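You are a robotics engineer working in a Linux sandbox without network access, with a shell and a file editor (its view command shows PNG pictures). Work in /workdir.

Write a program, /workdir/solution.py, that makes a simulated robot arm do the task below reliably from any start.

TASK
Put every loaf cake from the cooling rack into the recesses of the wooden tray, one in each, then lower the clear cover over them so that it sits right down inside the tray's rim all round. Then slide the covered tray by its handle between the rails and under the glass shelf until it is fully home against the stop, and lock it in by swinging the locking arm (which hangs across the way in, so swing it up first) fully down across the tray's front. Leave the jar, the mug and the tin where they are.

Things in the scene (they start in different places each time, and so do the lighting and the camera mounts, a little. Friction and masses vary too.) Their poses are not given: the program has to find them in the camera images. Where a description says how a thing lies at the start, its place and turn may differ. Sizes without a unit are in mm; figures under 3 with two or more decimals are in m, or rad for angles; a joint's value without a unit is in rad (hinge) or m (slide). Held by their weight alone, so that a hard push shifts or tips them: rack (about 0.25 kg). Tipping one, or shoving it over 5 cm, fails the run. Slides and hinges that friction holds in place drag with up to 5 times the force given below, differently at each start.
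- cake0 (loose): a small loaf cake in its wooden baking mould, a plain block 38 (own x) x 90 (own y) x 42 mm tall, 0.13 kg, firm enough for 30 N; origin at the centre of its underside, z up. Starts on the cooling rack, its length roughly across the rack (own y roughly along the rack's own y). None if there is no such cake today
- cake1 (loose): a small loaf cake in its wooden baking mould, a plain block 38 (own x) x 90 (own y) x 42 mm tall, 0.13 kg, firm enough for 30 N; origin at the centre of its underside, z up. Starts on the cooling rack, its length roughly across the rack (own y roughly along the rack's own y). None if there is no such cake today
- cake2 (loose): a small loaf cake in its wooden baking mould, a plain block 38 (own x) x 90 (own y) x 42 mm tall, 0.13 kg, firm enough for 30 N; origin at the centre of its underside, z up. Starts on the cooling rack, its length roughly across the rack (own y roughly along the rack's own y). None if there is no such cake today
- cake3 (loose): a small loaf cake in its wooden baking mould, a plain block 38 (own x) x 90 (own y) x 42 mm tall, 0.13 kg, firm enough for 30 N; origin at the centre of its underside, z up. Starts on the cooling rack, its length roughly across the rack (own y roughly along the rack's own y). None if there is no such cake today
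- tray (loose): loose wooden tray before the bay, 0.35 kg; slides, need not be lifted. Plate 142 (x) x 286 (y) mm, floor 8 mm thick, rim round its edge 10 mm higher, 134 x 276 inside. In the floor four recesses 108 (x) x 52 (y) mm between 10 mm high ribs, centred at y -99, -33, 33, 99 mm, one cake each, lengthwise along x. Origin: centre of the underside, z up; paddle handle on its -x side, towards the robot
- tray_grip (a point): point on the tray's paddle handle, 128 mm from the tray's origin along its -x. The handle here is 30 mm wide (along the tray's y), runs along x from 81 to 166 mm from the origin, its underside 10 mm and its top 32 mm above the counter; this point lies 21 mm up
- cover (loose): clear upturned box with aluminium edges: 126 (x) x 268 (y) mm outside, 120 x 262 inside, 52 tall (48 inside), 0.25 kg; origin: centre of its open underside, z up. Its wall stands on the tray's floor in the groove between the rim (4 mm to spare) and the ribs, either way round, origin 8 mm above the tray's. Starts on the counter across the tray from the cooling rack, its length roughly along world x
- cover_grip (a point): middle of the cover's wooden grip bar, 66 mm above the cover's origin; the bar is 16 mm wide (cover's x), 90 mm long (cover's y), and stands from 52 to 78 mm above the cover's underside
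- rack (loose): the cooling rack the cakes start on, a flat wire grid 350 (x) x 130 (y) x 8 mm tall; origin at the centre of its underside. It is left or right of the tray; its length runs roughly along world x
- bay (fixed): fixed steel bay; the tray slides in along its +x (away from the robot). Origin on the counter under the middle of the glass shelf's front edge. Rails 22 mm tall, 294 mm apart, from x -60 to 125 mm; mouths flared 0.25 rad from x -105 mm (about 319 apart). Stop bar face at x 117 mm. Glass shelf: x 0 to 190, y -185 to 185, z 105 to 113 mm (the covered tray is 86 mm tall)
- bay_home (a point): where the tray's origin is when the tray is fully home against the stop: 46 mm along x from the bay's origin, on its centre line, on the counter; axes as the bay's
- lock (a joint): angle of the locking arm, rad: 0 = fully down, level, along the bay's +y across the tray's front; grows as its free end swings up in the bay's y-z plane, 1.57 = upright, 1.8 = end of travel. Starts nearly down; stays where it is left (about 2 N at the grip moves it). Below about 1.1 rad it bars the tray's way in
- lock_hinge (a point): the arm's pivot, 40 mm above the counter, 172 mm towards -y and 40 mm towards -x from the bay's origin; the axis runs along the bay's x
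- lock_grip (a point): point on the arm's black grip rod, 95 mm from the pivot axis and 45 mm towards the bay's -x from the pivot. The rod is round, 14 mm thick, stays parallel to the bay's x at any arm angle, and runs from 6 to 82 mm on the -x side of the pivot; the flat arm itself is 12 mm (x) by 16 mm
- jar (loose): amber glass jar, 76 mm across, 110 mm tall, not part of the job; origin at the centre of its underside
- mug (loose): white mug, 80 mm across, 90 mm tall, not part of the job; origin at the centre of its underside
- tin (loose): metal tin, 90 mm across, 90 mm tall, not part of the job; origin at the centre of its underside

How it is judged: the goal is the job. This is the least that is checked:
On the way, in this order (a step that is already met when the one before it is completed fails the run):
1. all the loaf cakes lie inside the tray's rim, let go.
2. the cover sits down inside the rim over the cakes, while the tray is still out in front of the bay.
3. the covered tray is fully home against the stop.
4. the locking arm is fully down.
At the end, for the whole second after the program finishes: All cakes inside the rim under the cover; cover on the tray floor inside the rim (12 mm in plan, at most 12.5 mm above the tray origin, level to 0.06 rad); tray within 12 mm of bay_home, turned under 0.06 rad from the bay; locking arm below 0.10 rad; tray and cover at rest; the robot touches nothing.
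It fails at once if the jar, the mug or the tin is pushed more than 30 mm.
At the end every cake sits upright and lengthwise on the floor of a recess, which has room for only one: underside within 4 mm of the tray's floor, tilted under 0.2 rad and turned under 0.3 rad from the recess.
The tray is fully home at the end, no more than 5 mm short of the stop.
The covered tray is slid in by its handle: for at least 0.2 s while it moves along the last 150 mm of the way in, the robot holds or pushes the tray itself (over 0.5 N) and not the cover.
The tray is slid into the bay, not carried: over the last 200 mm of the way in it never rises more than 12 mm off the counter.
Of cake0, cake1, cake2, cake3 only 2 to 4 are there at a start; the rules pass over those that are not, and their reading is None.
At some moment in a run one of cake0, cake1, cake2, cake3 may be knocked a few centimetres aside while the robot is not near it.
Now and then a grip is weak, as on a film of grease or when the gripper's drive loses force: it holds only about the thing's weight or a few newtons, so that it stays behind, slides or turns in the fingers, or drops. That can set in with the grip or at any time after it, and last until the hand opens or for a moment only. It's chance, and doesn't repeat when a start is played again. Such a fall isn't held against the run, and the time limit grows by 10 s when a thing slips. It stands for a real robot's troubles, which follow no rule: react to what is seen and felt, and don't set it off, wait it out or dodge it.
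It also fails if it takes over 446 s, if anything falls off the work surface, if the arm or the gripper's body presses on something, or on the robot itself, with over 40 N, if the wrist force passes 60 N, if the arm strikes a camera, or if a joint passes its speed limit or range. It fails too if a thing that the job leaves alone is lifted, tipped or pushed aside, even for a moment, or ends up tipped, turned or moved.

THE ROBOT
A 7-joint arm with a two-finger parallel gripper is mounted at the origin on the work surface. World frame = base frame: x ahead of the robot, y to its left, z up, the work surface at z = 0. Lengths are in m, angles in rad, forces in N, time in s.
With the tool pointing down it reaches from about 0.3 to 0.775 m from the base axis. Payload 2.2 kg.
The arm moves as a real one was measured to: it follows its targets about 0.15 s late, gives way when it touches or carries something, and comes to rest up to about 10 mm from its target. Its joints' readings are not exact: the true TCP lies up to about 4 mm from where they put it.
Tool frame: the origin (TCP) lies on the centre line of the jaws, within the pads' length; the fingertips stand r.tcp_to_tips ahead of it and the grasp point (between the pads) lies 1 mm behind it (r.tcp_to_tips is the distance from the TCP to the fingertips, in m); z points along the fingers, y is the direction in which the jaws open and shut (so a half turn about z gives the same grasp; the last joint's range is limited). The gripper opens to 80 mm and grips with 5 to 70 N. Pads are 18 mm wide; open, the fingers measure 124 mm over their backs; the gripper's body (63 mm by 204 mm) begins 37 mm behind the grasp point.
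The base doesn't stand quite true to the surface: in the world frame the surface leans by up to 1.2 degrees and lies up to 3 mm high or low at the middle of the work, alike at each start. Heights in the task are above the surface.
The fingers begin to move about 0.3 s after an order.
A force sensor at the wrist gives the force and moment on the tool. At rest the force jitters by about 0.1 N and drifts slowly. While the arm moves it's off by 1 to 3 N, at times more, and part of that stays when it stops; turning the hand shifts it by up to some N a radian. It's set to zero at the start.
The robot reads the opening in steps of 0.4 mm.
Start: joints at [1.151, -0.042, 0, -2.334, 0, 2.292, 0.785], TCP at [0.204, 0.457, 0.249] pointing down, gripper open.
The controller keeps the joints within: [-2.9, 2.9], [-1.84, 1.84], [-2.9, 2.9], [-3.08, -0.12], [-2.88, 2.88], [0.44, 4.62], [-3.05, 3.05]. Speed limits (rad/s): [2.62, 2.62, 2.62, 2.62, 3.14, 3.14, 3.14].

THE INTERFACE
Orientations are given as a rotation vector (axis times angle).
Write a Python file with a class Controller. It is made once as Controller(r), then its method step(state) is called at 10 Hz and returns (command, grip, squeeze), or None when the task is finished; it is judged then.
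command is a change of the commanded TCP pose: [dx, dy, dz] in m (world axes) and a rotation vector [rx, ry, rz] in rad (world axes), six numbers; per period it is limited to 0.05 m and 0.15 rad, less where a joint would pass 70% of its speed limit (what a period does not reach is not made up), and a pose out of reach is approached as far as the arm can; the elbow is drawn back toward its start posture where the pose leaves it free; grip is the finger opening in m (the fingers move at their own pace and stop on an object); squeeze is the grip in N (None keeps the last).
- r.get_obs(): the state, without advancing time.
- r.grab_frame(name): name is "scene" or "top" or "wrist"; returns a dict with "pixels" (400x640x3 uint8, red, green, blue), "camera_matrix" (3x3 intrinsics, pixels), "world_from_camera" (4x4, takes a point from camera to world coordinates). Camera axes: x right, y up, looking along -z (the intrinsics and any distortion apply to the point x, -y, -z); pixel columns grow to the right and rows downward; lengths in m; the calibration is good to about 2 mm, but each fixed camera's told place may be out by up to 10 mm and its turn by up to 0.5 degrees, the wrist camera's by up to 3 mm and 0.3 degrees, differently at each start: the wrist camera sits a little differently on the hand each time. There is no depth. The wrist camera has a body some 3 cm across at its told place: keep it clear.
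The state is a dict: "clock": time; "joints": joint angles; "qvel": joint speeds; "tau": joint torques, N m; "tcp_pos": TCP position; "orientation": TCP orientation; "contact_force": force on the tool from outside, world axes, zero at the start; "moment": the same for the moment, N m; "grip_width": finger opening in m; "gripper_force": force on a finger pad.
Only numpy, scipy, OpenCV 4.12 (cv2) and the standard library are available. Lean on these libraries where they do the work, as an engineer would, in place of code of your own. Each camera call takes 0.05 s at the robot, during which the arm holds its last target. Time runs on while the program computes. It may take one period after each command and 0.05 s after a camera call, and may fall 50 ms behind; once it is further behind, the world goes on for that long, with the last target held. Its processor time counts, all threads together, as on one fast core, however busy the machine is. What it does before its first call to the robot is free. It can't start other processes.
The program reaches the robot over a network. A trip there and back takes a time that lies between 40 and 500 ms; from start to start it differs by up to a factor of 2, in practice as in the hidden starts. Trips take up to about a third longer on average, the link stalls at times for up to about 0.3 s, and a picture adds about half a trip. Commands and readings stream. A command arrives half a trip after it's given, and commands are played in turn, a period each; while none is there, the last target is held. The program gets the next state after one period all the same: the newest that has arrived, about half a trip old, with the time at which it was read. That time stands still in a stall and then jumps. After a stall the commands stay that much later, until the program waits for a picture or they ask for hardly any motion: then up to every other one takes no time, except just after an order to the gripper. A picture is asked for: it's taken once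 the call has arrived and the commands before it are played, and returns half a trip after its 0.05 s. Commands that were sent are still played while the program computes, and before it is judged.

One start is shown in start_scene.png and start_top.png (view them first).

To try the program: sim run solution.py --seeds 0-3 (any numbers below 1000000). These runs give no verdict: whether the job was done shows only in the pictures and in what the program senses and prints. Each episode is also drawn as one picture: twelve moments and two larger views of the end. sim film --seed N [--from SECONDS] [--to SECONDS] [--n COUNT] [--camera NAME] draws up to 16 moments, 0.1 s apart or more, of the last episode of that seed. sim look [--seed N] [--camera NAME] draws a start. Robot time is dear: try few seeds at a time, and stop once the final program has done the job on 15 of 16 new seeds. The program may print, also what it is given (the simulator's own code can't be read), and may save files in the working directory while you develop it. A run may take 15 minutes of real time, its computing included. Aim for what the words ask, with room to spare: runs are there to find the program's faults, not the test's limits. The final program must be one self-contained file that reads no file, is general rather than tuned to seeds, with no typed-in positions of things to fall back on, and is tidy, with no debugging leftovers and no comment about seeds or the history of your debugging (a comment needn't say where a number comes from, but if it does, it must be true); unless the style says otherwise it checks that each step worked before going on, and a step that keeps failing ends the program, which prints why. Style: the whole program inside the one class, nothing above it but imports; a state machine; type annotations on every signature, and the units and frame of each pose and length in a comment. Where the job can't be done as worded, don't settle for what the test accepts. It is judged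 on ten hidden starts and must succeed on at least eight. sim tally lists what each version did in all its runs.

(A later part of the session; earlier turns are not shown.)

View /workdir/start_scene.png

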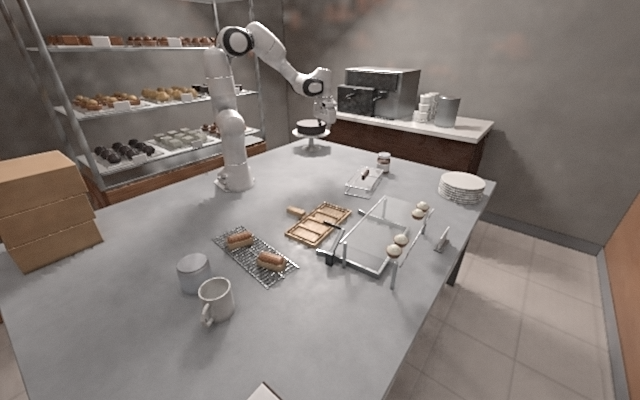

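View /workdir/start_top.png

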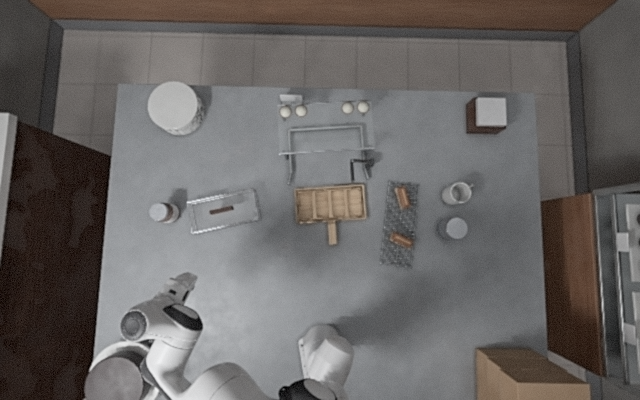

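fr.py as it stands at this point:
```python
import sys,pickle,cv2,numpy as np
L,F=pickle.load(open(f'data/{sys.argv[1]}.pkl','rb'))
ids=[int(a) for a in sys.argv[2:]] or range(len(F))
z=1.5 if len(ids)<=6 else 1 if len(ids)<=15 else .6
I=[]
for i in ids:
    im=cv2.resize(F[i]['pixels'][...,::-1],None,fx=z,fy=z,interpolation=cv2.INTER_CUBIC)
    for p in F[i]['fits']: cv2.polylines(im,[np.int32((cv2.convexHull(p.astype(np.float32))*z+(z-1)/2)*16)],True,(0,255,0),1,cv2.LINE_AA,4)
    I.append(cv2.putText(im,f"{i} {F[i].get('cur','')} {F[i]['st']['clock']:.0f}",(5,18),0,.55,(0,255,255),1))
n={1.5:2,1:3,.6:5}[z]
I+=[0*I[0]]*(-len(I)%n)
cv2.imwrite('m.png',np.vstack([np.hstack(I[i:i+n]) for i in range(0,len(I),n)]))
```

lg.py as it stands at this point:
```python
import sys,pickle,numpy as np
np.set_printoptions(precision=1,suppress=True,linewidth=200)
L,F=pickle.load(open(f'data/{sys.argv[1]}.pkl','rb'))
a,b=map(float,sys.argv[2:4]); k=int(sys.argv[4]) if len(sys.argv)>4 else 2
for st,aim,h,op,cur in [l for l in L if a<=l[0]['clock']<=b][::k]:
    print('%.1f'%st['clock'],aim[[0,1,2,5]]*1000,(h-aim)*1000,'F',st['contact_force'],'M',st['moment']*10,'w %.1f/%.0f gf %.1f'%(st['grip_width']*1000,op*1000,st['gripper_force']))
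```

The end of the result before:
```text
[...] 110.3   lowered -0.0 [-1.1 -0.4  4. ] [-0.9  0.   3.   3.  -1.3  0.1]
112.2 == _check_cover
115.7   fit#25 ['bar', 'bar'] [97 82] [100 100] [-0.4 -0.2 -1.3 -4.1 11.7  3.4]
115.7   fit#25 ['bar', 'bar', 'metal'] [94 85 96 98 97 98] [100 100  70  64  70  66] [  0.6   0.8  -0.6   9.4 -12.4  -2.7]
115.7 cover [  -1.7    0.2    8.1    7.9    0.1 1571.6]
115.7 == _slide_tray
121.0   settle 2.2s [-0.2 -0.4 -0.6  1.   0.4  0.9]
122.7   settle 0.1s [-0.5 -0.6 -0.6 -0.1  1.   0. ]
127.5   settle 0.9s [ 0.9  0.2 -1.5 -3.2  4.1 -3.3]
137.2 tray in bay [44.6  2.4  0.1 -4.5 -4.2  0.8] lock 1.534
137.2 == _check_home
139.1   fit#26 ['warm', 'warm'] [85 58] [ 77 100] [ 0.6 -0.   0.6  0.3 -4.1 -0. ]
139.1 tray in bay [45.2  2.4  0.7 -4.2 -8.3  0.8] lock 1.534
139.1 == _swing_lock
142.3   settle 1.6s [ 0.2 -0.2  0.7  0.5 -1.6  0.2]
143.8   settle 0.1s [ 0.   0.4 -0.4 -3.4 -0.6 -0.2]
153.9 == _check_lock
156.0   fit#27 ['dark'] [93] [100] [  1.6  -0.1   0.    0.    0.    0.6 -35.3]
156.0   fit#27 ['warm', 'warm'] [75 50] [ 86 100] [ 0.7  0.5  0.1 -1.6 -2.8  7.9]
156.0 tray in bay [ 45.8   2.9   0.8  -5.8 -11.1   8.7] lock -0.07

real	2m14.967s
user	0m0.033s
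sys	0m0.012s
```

```bash
cd /workdir; python3 fr.py 256475 9 10 16 26 27; cp m.png m2.png; python3 fr.py 557126 9 10 11 22 30 34; python3 lg.py 557126 176 192 4;  python3 lg.py 557126 200 211 4; python3 lg.py 557126 160 164 2
```

View /workdir/m.png

View /workdir/m2.png

View /workdir/pics/film_5_4.png

```text
176.0 [ 419.6   50.1   23.6 3005.6] [-2.1 -0.5 12.3  1.3 -0.5 -0.8] F [ 0.   1.  -0.2] M [-0.8 -0.4 -0. ] w 55.2/55 gf 0.0
176.4 [ 419.6   50.1   23.6 3005.6] [-1.1 -0.4 -0.8  1.5 -0.5 -0.8] F [-0.4  1.3 -0.4] M [-0.7 -0.3  0. ] w 55.2/55 gf 0.0
176.8 [ 419.6   50.1   23.6 3005.6] [-0.3 -0.2 -0.6  1.1  0.7 -0.5] F [-0.3  0.8  0.3] M [-0.7 -0.2  0.1] w 55.2/0 gf 0.0
177.2 [ 419.6   50.1   23.6 3005.6] [-0.3 -0.1 -0.6  1.   0.7 -0.4] F [-0.3  1.2 -0.3] M [-0.7 -0.3  0.2] w 55.2/0 gf 0.0
177.6 [ 419.6   50.1   23.6 3005.6] [-0.3  0.  -0.6  1.   0.6 -0.2] F [-0.5  0.7  0.3] M [-0.7 -0.3  0.1] w 37.8/0 gf 0.0
178.0 [ 419.3   47.3   24.  3017.9] [ -0.1   3.1  -0.9   1.2   1.8 -12. ] F [ 0.1  0.9 -0.9] M [-1.3 -1.2  0.4] w 29.5/0 gf 70.0
178.4 [ 418.4   35.9   25.4 3067.4] [  0.9  14.4  -2.4   3.    6.6 -61.5] F [-0.1  0.9 -0.9] M [-1.2 -1.1  0.5] w 29.5/0 gf 70.0
178.8 [ 418.4   35.9   25.4 3067.4] [  1.1  12.6  -2.3   2.9   6.6 -51.3] F [-0.8  2.5 -0.8] M [1.4 0.9 0.1] w 29.5/0 gf 70.0
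179.2 [ 418.4   35.9   25.4 3067.4] [ 2.   1.9 -2.3  0.7  6.  -7.4] F [-1.   1.9 -1.9] M [-2.2  0.6  0.6] w 29.5/0 gf 70.0
179.6 [ 431.9   34.9   25.4 3067.4] [-11.5   2.6  -2.3   0.2   5.9  -5.8] F [-0.9  1.3 -1.8] M [-4.5  0.5 -0.3] w 29.5/0 gf 70.0
180.0 [ 445.4   33.9   25.3 3067.4] [-24.9   3.7  -2.2   0.2   6.   -5.7] F [-0.5  1.4 -1.7] M [-4.3  0.5 -0.5] w 29.5/0 gf 70.0
180.4 [ 445.4   33.9   25.3 3067.4] [-14.8   3.   -2.1  -2.   17.   -5.3] F [-2.   1.  -1.5] M [-7.6  6.6 -0.3] w 29.5/0 gf 70.0
180.8 [ 445.4   33.9   25.3 3067.4] [-1.7  2.2 -2.1 -3.5 18.6 -7.7] F [-1.6  0.7 -0.6] M [-10.1   6.9  -0.9] w 29.5/0 gf 70.1
181.2 [ 445.4   33.9   25.3 3067.4] [-1.7  2.2 -2.1 -3.5 18.6 -7.6] F [-1.3  1.  -0.7] M [-10.   7.  -1.] w 29.5/0 gf 70.1
181.6 [ 445.4   33.9   25.3 3067.4] [-1.7  2.2 -2.1 -3.5 18.2 -7.4] F [-2.2  1.3  0. ] M [-9.2  7.2 -1.5] w 29.5/0 gf 70.1
182.0 [ 455.2   33.2   25.3 3067.4] [-9.5  1.6 -1.6 -2.2  3.9 -1. ] F [-1.5  1.2 -3.2] M [-7.7  2.5 -1.2] w 29.5/0 gf 70.0
182.4 [ 474.8   31.7   25.2 3067.4] [-29.1   3.   -1.6  -2.1   3.8  -0.9] F [-1.7  1.5 -3.2] M [-7.8  2.5 -1.3] w 29.5/0 gf 70.0
182.8 [ 494.3   30.3   25.1 3067.4] [-38.2   4.3  -0.6  -3.    4.5  -0.4] F [-1.6  1.  -3.8] M [-8.3  4.  -1.1] w 29.5/0 gf 70.0
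183.2 [ 513.9   28.8   25.  3067.4] [-40.6   4.4  -1.   -3.4   5.3  -0.7] F [-2.2  0.9 -3.4] M [-8.9  3.7 -1.1] w 29.5/0 gf 70.0
183.6 [ 533.5   27.4   24.9 3067.4] [-38.3   4.2  -0.9  -3.7   5.7  -1.3] F [-2.1  1.9 -3.7] M [-9.1  3.7 -1.3] w 29.5/0 gf 70.0
184.0 [ 553.    25.9   24.9 3067.4] [-38.4   4.2  -0.9  -4.    6.1  -1.7] F [-1.3  0.7 -2.7] M [-9.3  3.6 -1.3] w 29.5/0 gf 70.0
184.4 [ 572.6   24.5   24.8 3067.4] [-38.5   4.2  -0.9  -4.2   6.4  -2.1] F [-2.5  1.3 -4.2] M [-9.4  3.6 -1.4] w 29.5/0 gf 70.0
184.8 [ 592.2   23.    24.7 3067.4] [-38.3   4.1  -0.9  -4.    6.7  -2. ] F [-2.4  1.  -3.6] M [-9.5  3.6 -1.4] w 29.5/0 gf 70.0
185.2 [ 611.7   21.6   24.6 3067.4] [-39.6   4.2  -0.8  -3.8   7.   -1.8] F [-2.3  1.7 -3.7] M [-9.5  3.6 -1.4] w 29.5/0 gf 70.0
185.6 [ 631.3   20.1   24.5 3067.4] [-39.4   4.1  -0.8  -3.6   7.1  -1.5] F [-1.6  1.3 -3.2] M [-9.5  3.5 -1.4] w 29.5/0 gf 70.0
186.0 [ 650.9   18.6   24.5 3067.4] [-39.1   4.   -0.6  -3.3   7.3  -0.9] F [-2.2  0.6 -3. ] M [-9.3  3.6 -1.3] w 29.5/0 gf 70.0
186.4 [ 650.9   18.6   24.5 3067.4] [-21.7   2.7  -0.6  -3.1   7.4  -0.3] F [-2.   1.2 -2.1] M [-9.1  3.6 -1.1] w 29.5/0 gf 70.0
186.8 [ 650.9   18.6   24.5 3067.4] [-1.6  1.1 -0.6 -2.9  7.7  0.9] F [-1.3  1.6 -1.4] M [-9.2  3.  -0.7] w 29.5/0 gf 70.0
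187.2 [ 654.3   18.4   24.4 3067.4] [-3.2  1.2 -0.5 -2.8  6.5  1.7] F [-1.9  1.3 -1.5] M [-9.3  2.8 -0.7] w 29.5/0 gf 70.0
187.6 [ 659.    18.    24.4 3067.4] [-7.9  1.5 -0.5 -2.8  6.5  1.7] F [-1.6  1.2 -1.3] M [-9.3  2.8 -0.8] w 29.5/0 gf 70.0
188.0 [ 663.7   17.7   24.4 3067.4] [-9.9  1.8 -0.5 -2.7  6.3  1.9] F [-1.8  1.7 -1.9] M [-9.   3.4 -0.8] w 29.5/0 gf 70.0
188.4 [ 668.3   17.4   24.4 3067.4] [-9.4  1.8 -0.4 -2.6  6.4  2.5] F [-1.7  1.3 -1.3] M [-8.7  3.3 -0.7] w 29.5/0 gf 70.0
188.8 [ 673.    17.    24.4 3067.4] [-12.9   2.1  -0.3  -2.1  -2.1   2.6] F [-6.7  3.  -0.3] M [-3.9 10.1 -3.2] w 29.5/0 gf 70.0
189.2 [ 660.4   19.2   24.1 3070.1] [0. 0. 0. 0. 0. 0.] F [-10.2   4.5   0.8] M [-1.1 15.3 -5.3] w 29.5/0 gf 70.0
189.6 [ 660.4   19.2   24.1 3070.1] [  0.1   0.1   0.1   0.5 -10.6   0.2] F [-15.    3.6   2. ] M [-2.9 22.3 -5.5] w 29.5/0 gf 70.0
190.0 [ 660.4   19.2   24.1 3070.1] [ -0.2   0.2  -0.2   0.9 -17.    1. ] F [-5.1  2.2  1.9] M [-2.6 -0.6 -0.6] w 29.5/0 gf 70.0
190.4 [ 660.2   19.4   23.9 3071.1] [0. 0. 0. 0. 0. 0.] F [-4.9  2.2  1.8] M [-2.6 -0.8 -0.7] w 29.5/54 gf 70.0
190.8 [ 660.2   19.4   23.9 3071.1] [ 0.  0.  0. -0.  0.  0.] F [-4.9  1.9  2.1] M [-3.1 -0.8 -0.6] w 29.5/54 gf 70.0
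191.2 [ 660.2   19.4   23.9 3071.1] [-0.   0.   0.  -0.1 -0.   0. ] F [0.2 1.2 0.4] M [-0.6 -1.8 -0.1] w 35.2/54 gf 0.0
191.6 [ 660.2   19.4   23.9 3071.1] [-0.   0.1 -0.  -0.  -0.   0.1] F [-0.1  0.9  0.1] M [-0.9 -0.7  0. ] w 54.4/54 gf 0.0
200.1 [ 646.3 -143.6  130.8 3067.4] [ 0.1  0.4 -0.4 -0.2 -0.4  0.5] F [-0.1  1.2 -0. ] M [-0.8 -0.4  0.1] w 40.1/0 gf 0.0
200.5 [ 646.3 -143.6  130.8 3067.4] [ 0.1  0.5 -0.4 -0.9 -0.3  0.5] F [-0.2  1.   0.1] M [-0.8 -0.4  0.1] w 32.9/0 gf 0.0
200.9 [ 646.6 -138.7  130.2 3067.4] [-0.2 -4.5  0.2 -1.8  0.1  0.1] F [-0.2  1.  -0.9] M [-1.2 -0.1  0.5] w 13.6/0 gf 25.0
201.3 [ 648.  -119.8  125.7 3067.4] [ -1.6 -23.4   4.7  -1.8   0.1   0.1] F [-0.4  1.  -0.7] M [-1.5 -0.1  0.4] w 13.6/0 gf 25.0
201.7 [ 649.3 -102.3  117.5 3067.4] [ -2.8 -40.4  12.8  -2.3   0.2   0.8] F [-2.2 -5.3  1.4] M [-14.8   3.2   0.3] w 13.6/0 gf 25.0
202.1 [ 650.4  -86.9  105.6 3067.4] [ -3.2 -46.4  23.5  -7.8  -2.1  10.7] F [-8.7 -6.7  9.3] M [-21.7  14.7  -0.8] w 13.6/0 gf 25.0
202.5 [ 651.2  -74.3   90.8 3067.4] [ -2.6 -36.4  32.   -9.2   3.5  13.9] F [-2.4 -6.9  6.4] M [-20.5   4.4  -1.1] w 13.6/0 gf 25.0
202.9 [ 651.8  -65.2   73.7 3067.4] [ -2.  -29.3  40.1 -10.6   5.9  14.3] F [-2.9 -4.9  9.3] M [-17.2   4.8  -1.1] w 13.6/0 gf 25.0
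203.3 [ 652.2  -59.9   54.9 3067.4] [ -1.2 -20.1  43.3 -12.    5.9  15.2] F [-1.1 -2.9  8.2] M [-13.8   3.7  -1. ] w 13.6/0 gf 25.0
203.6 [ 652.2  -58.7   40.4 3067.4] [ -0.6 -12.6  43.9 -12.5   7.6  15.5] F [-1.1 -2.7  8.4] M [-11.2   1.9  -1. ] w 13.6/0 gf 25.0
204.1 [ 652.2  -58.7   40.4 3067.4] [ -0.1  -4.5  23.7 -13.   14.4  16. ] F [ 0.5 -0.6  9.5] M [-6.7 -2.  -1.4] w 13.6/0 gf 25.0
204.5 [ 652.2  -58.7   40.4 3067.4] [  0.3  -1.6  10.5 -14.1  14.   16.7] F [-0.4  1.2  9. ] M [-3.5  0.3 -1.2] w 13.6/0 gf 25.0
204.8 [ 652.2  -58.7   35.7 3067.4] [  0.3  -1.6  15.1 -14.1  14.   16.6] F [-0.7  0.9  8.5] M [-3.4  0.3 -1.2] w 13.6/0 gf 25.0
205.3 [ 652.2  -58.7   31.1 3067.4] [  0.2  -1.6  19.7 -14.   14.   16.7] F [-0.9  1.   8.9] M [-3.3  0.5 -1.3] w 13.6/0 gf 25.0
205.7 [ 652.2  -58.7   26.5 3067.4] [  0.2  -1.2  21.5 -14.1  13.7  17.2] F [0.6 1.1 9.5] M [-2.9 -1.5 -1.3] w 13.6/0 gf 25.0
206.1 [ 652.2  -58.7   21.9 3067.4] [  0.3  -0.7  21.4 -14.1  13.2  17.7] F [0.  1.6 9.1] M [-2.2 -1.4 -1.3] w 13.6/0 gf 25.0
206.5 [ 652.2  -58.7   17.3 3067.4] [  0.3  -0.4  21.1 -14.2  13.   17.9] F [0.4 2.3 9.5] M [-1.5 -1.4 -1.3] w 13.6/0 gf 25.0
206.9 [ 652.2  -58.7   12.7 3067.4] [  0.3  -0.3  21.2 -14.2  12.7  18. ] F [0.1 2.2 8.7] M [-1.4 -1.4 -1.2] w 13.6/0 gf 25.0
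207.3 [ 652.2  -58.7   10.4 3067.4] [  0.3  -0.2  22.4 -14.2  12.7  17.9] F [-2.9  2.1 14.7] M [ 0.1  4.9 -1.1] w 13.6/0 gf 25.0
207.7 [ 652.5  -58.9   32.6 3085.3] [-0.   0.  -0.1 -0.  -0.1  0. ] F [-3.3  2.3 18.3] M [ 0.2  5.3 -1.1] w 13.6/0 gf 25.0
208.1 [ 652.5  -58.9   32.6 3085.3] [-0.1  0.  -0.1 -0.  -0.2 -0. ] F [-3.1  2.2 18.8] M [ 0.1  5.4 -1.1] w 13.6/0 gf 25.0
208.4 [ 652.9  -58.9   33.2 3085.3] [0. 0. 0. 0. 0. 0.] F [-4.4  2.   5.6] M [-1.   8.7 -1.1] w 13.6/0 gf 25.0
208.8 [ 652.9  -58.9   33.2 3085.3] [ 0.   0.   0.  -0.   0.   0.1] F [-4.6  2.   5.8] M [-1.   8.6 -1. ] w 13.6/34 gf 25.0
209.3 [ 652.9  -58.9   33.2 3085.3] [0. 0. 0. 0. 0. 0.] F [-4.8  1.9  5.9] M [-1.   8.4 -1. ] w 13.6/34 gf 25.0
209.7 [ 652.9  -58.9   33.2 3085.3] [-0.   0.  -0.   0.  -0.1  0. ] F [-0.6  1.   0.1] M [-0.9 -0.1  0. ] w 18.9/34 gf 0.0
210.1 [ 652.9  -58.9   33.2 3085.3] [-0.1  0.  -0.  -0.  -0.1  0. ] F [-0.5  1.3 -0. ] M [-1.  -0.2  0.1] w 33.6/34 gf 0.0
210.5 [ 652.9  -58.9   55.  3085.3] [ -0.    0.  -21.9   0.   -0.1   0. ] F [-0.7  1.   0. ] M [-1.  -0.2  0.1] w 33.6/34 gf 0.0
210.8 [ 652.9  -58.9   81.6 3085.3] [ -0.    0.  -48.4  -2.    1.1   0. ] F [-0.5  1.   0.2] M [-1.  -0.2  0.1] w 33.6/80 gf 0.0
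160.1 [ 553.8   34.2   91.7 1436. ] [-0.6  0.3  0.9 -1.7 -3.5 -1.7] F [ 0.4  0.1 -2.3] M [-0.7  0.1  0. ] w 15.9/0 gf 50.0
160.2 [ 553.8   34.2   88.1 1436. ] [-0.6  0.3  4.5 -1.7 -3.5 -1.6] F [ 0.2  0.3 -2.5] M [-0.7  0.2  0.1] w 15.9/0 gf 50.0
160.4 [ 553.8   34.2   84.4 1436. ] [-0.6  0.4  8.2 -1.7 -3.7 -1.6] F [ 0.2  0.3 -2.4] M [-0.7  0.2  0. ] w 15.9/0 gf 50.0
160.6 [ 553.8   34.2   80.8 1436. ] [-0.6  0.4 11.8 -1.7 -3.9 -1.7] F [-0.1  0.3 -2.3] M [-0.7  0.1  0.1] w 15.9/0 gf 50.0
160.8 [ 553.8   34.2   77.2 1436. ] [-0.8  0.4 15.  -0.9 -4.  -1.7] F [-0.   0.2 -2.1] M [-0.7  0.1  0. ] w 15.9/0 gf 50.0
161.1 [ 553.8   34.2   73.5 1436. ] [-1.4  0.4 15.2  0.8 -3.6 -1.8] F [ 0.2 -0.3 -2.9] M [-0.8  0.1  0.1] w 15.9/0 gf 50.0
161.3 [ 553.8   34.2   71.7 1436. ] [-1.6  0.4 12.9  0.3 -3.5 -1.8] F [-0.2  1.  -0.4] M [-1.9  1.1 -0.4] w 15.9/0 gf 50.0
161.4 [ 553.8   34.2   71.7 1436. ] [-1.5  0.6 12.4 -0.  -3.6 -1.4] F [-0.6  0.9  1.2] M [-3.   2.5 -0.7] w 15.9/0 gf 50.0
161.6 [ 552.3   35.3   82.9 1435.4] [0. 0. 0. 0. 0. 0.] F [-0.9  1.4  3.6] M [-4.8  3.9 -1.2] w 15.9/0 gf 50.0
161.8 [ 552.3   35.3   82.9 1435.4] [ 0.2  0.3 -1.6 -1.1  0.1  1. ] F [-0.3 -2.5 -0.2] M [-11.4   0.4   0.7] w 15.9/0 gf 50.0
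162.1 [ 552.3   35.3   82.9 1435.4] [ 0.2 -1.2 -8.1 -0.4  0.7 -1.3] F [ 0.6  0.3 -2.2] M [-0.6  0.1  0.1] w 15.9/0 gf 50.0
162.2 [ 552.3   35.3   82.9 1435.4] [ 0.4 -0.9 -8.2 -0.6  0.5 -1. ] F [-0.  -0.4 -2.5] M [-0.6  0.6  0.1] w 15.9/0 gf 50.0
162.4 [ 552.3   35.3   82.9 1435.4] [ 1.7 -0.3 -6.8 -3.7 -0.7 -0.2] F [ 0.1 -0.4 -2.6] M [-1.4  0.3  0.1] w 15.9/0 gf 50.0
162.6 [ 554.2   35.    76.5 1435.1] [0. 0. 0. 0. 0. 0.] F [-0.1 -0.6 -2.7] M [-2.4  0.7  0.3] w 15.9/0 gf 50.0
162.8 [ 554.2   35.    76.5 1435.1] [ 0.  0. -0. -0. -0.  0.] F [-0.1 -0.5 -2.7] M [-2.4  0.7  0.3] w 15.9/0 gf 50.0
163.0 [ 554.2   35.    76.5 1435.1] [-0.   0.   0.   0.  -0.1 -0. ] F [-0.2 -0.3 -2.6] M [-2.5  0.7  0.3] w 15.9/36 gf 50.0
163.2 [ 554.2   35.    76.5 1435.1] [ 0.  -0.   0.   0.  -0.2 -0. ] F [ 0.1 -0.4 -3.1] M [-2.5  0.6  0.4] w 15.9/36 gf 50.0
163.4 [ 554.2   35.    76.5 1435.1] [-0.1  0.1 -0.1  0.2 -0.2  0. ] F [ 0.2 -0.4 -2.5] M [-2.4 -0.   0.6] w 15.9/36 gf 50.0
163.7 [ 554.2   35.    76.5 1435.1] [-0.1  0.1 -0.1  0.2 -0.2  0. ] F [ 0.1 -0.5 -2.4] M [-2.5  0.1  0.6] w 15.9/36 gf 50.0
163.8 [ 554.2   35.    76.5 1435.1] [-0.1  0.3 -0.1  0.2 -0.4  0.4] F [ 0.2 -0.2 -0.3] M [-0.7  0.4  0. ] w 21.9/36 gf 0.0
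```

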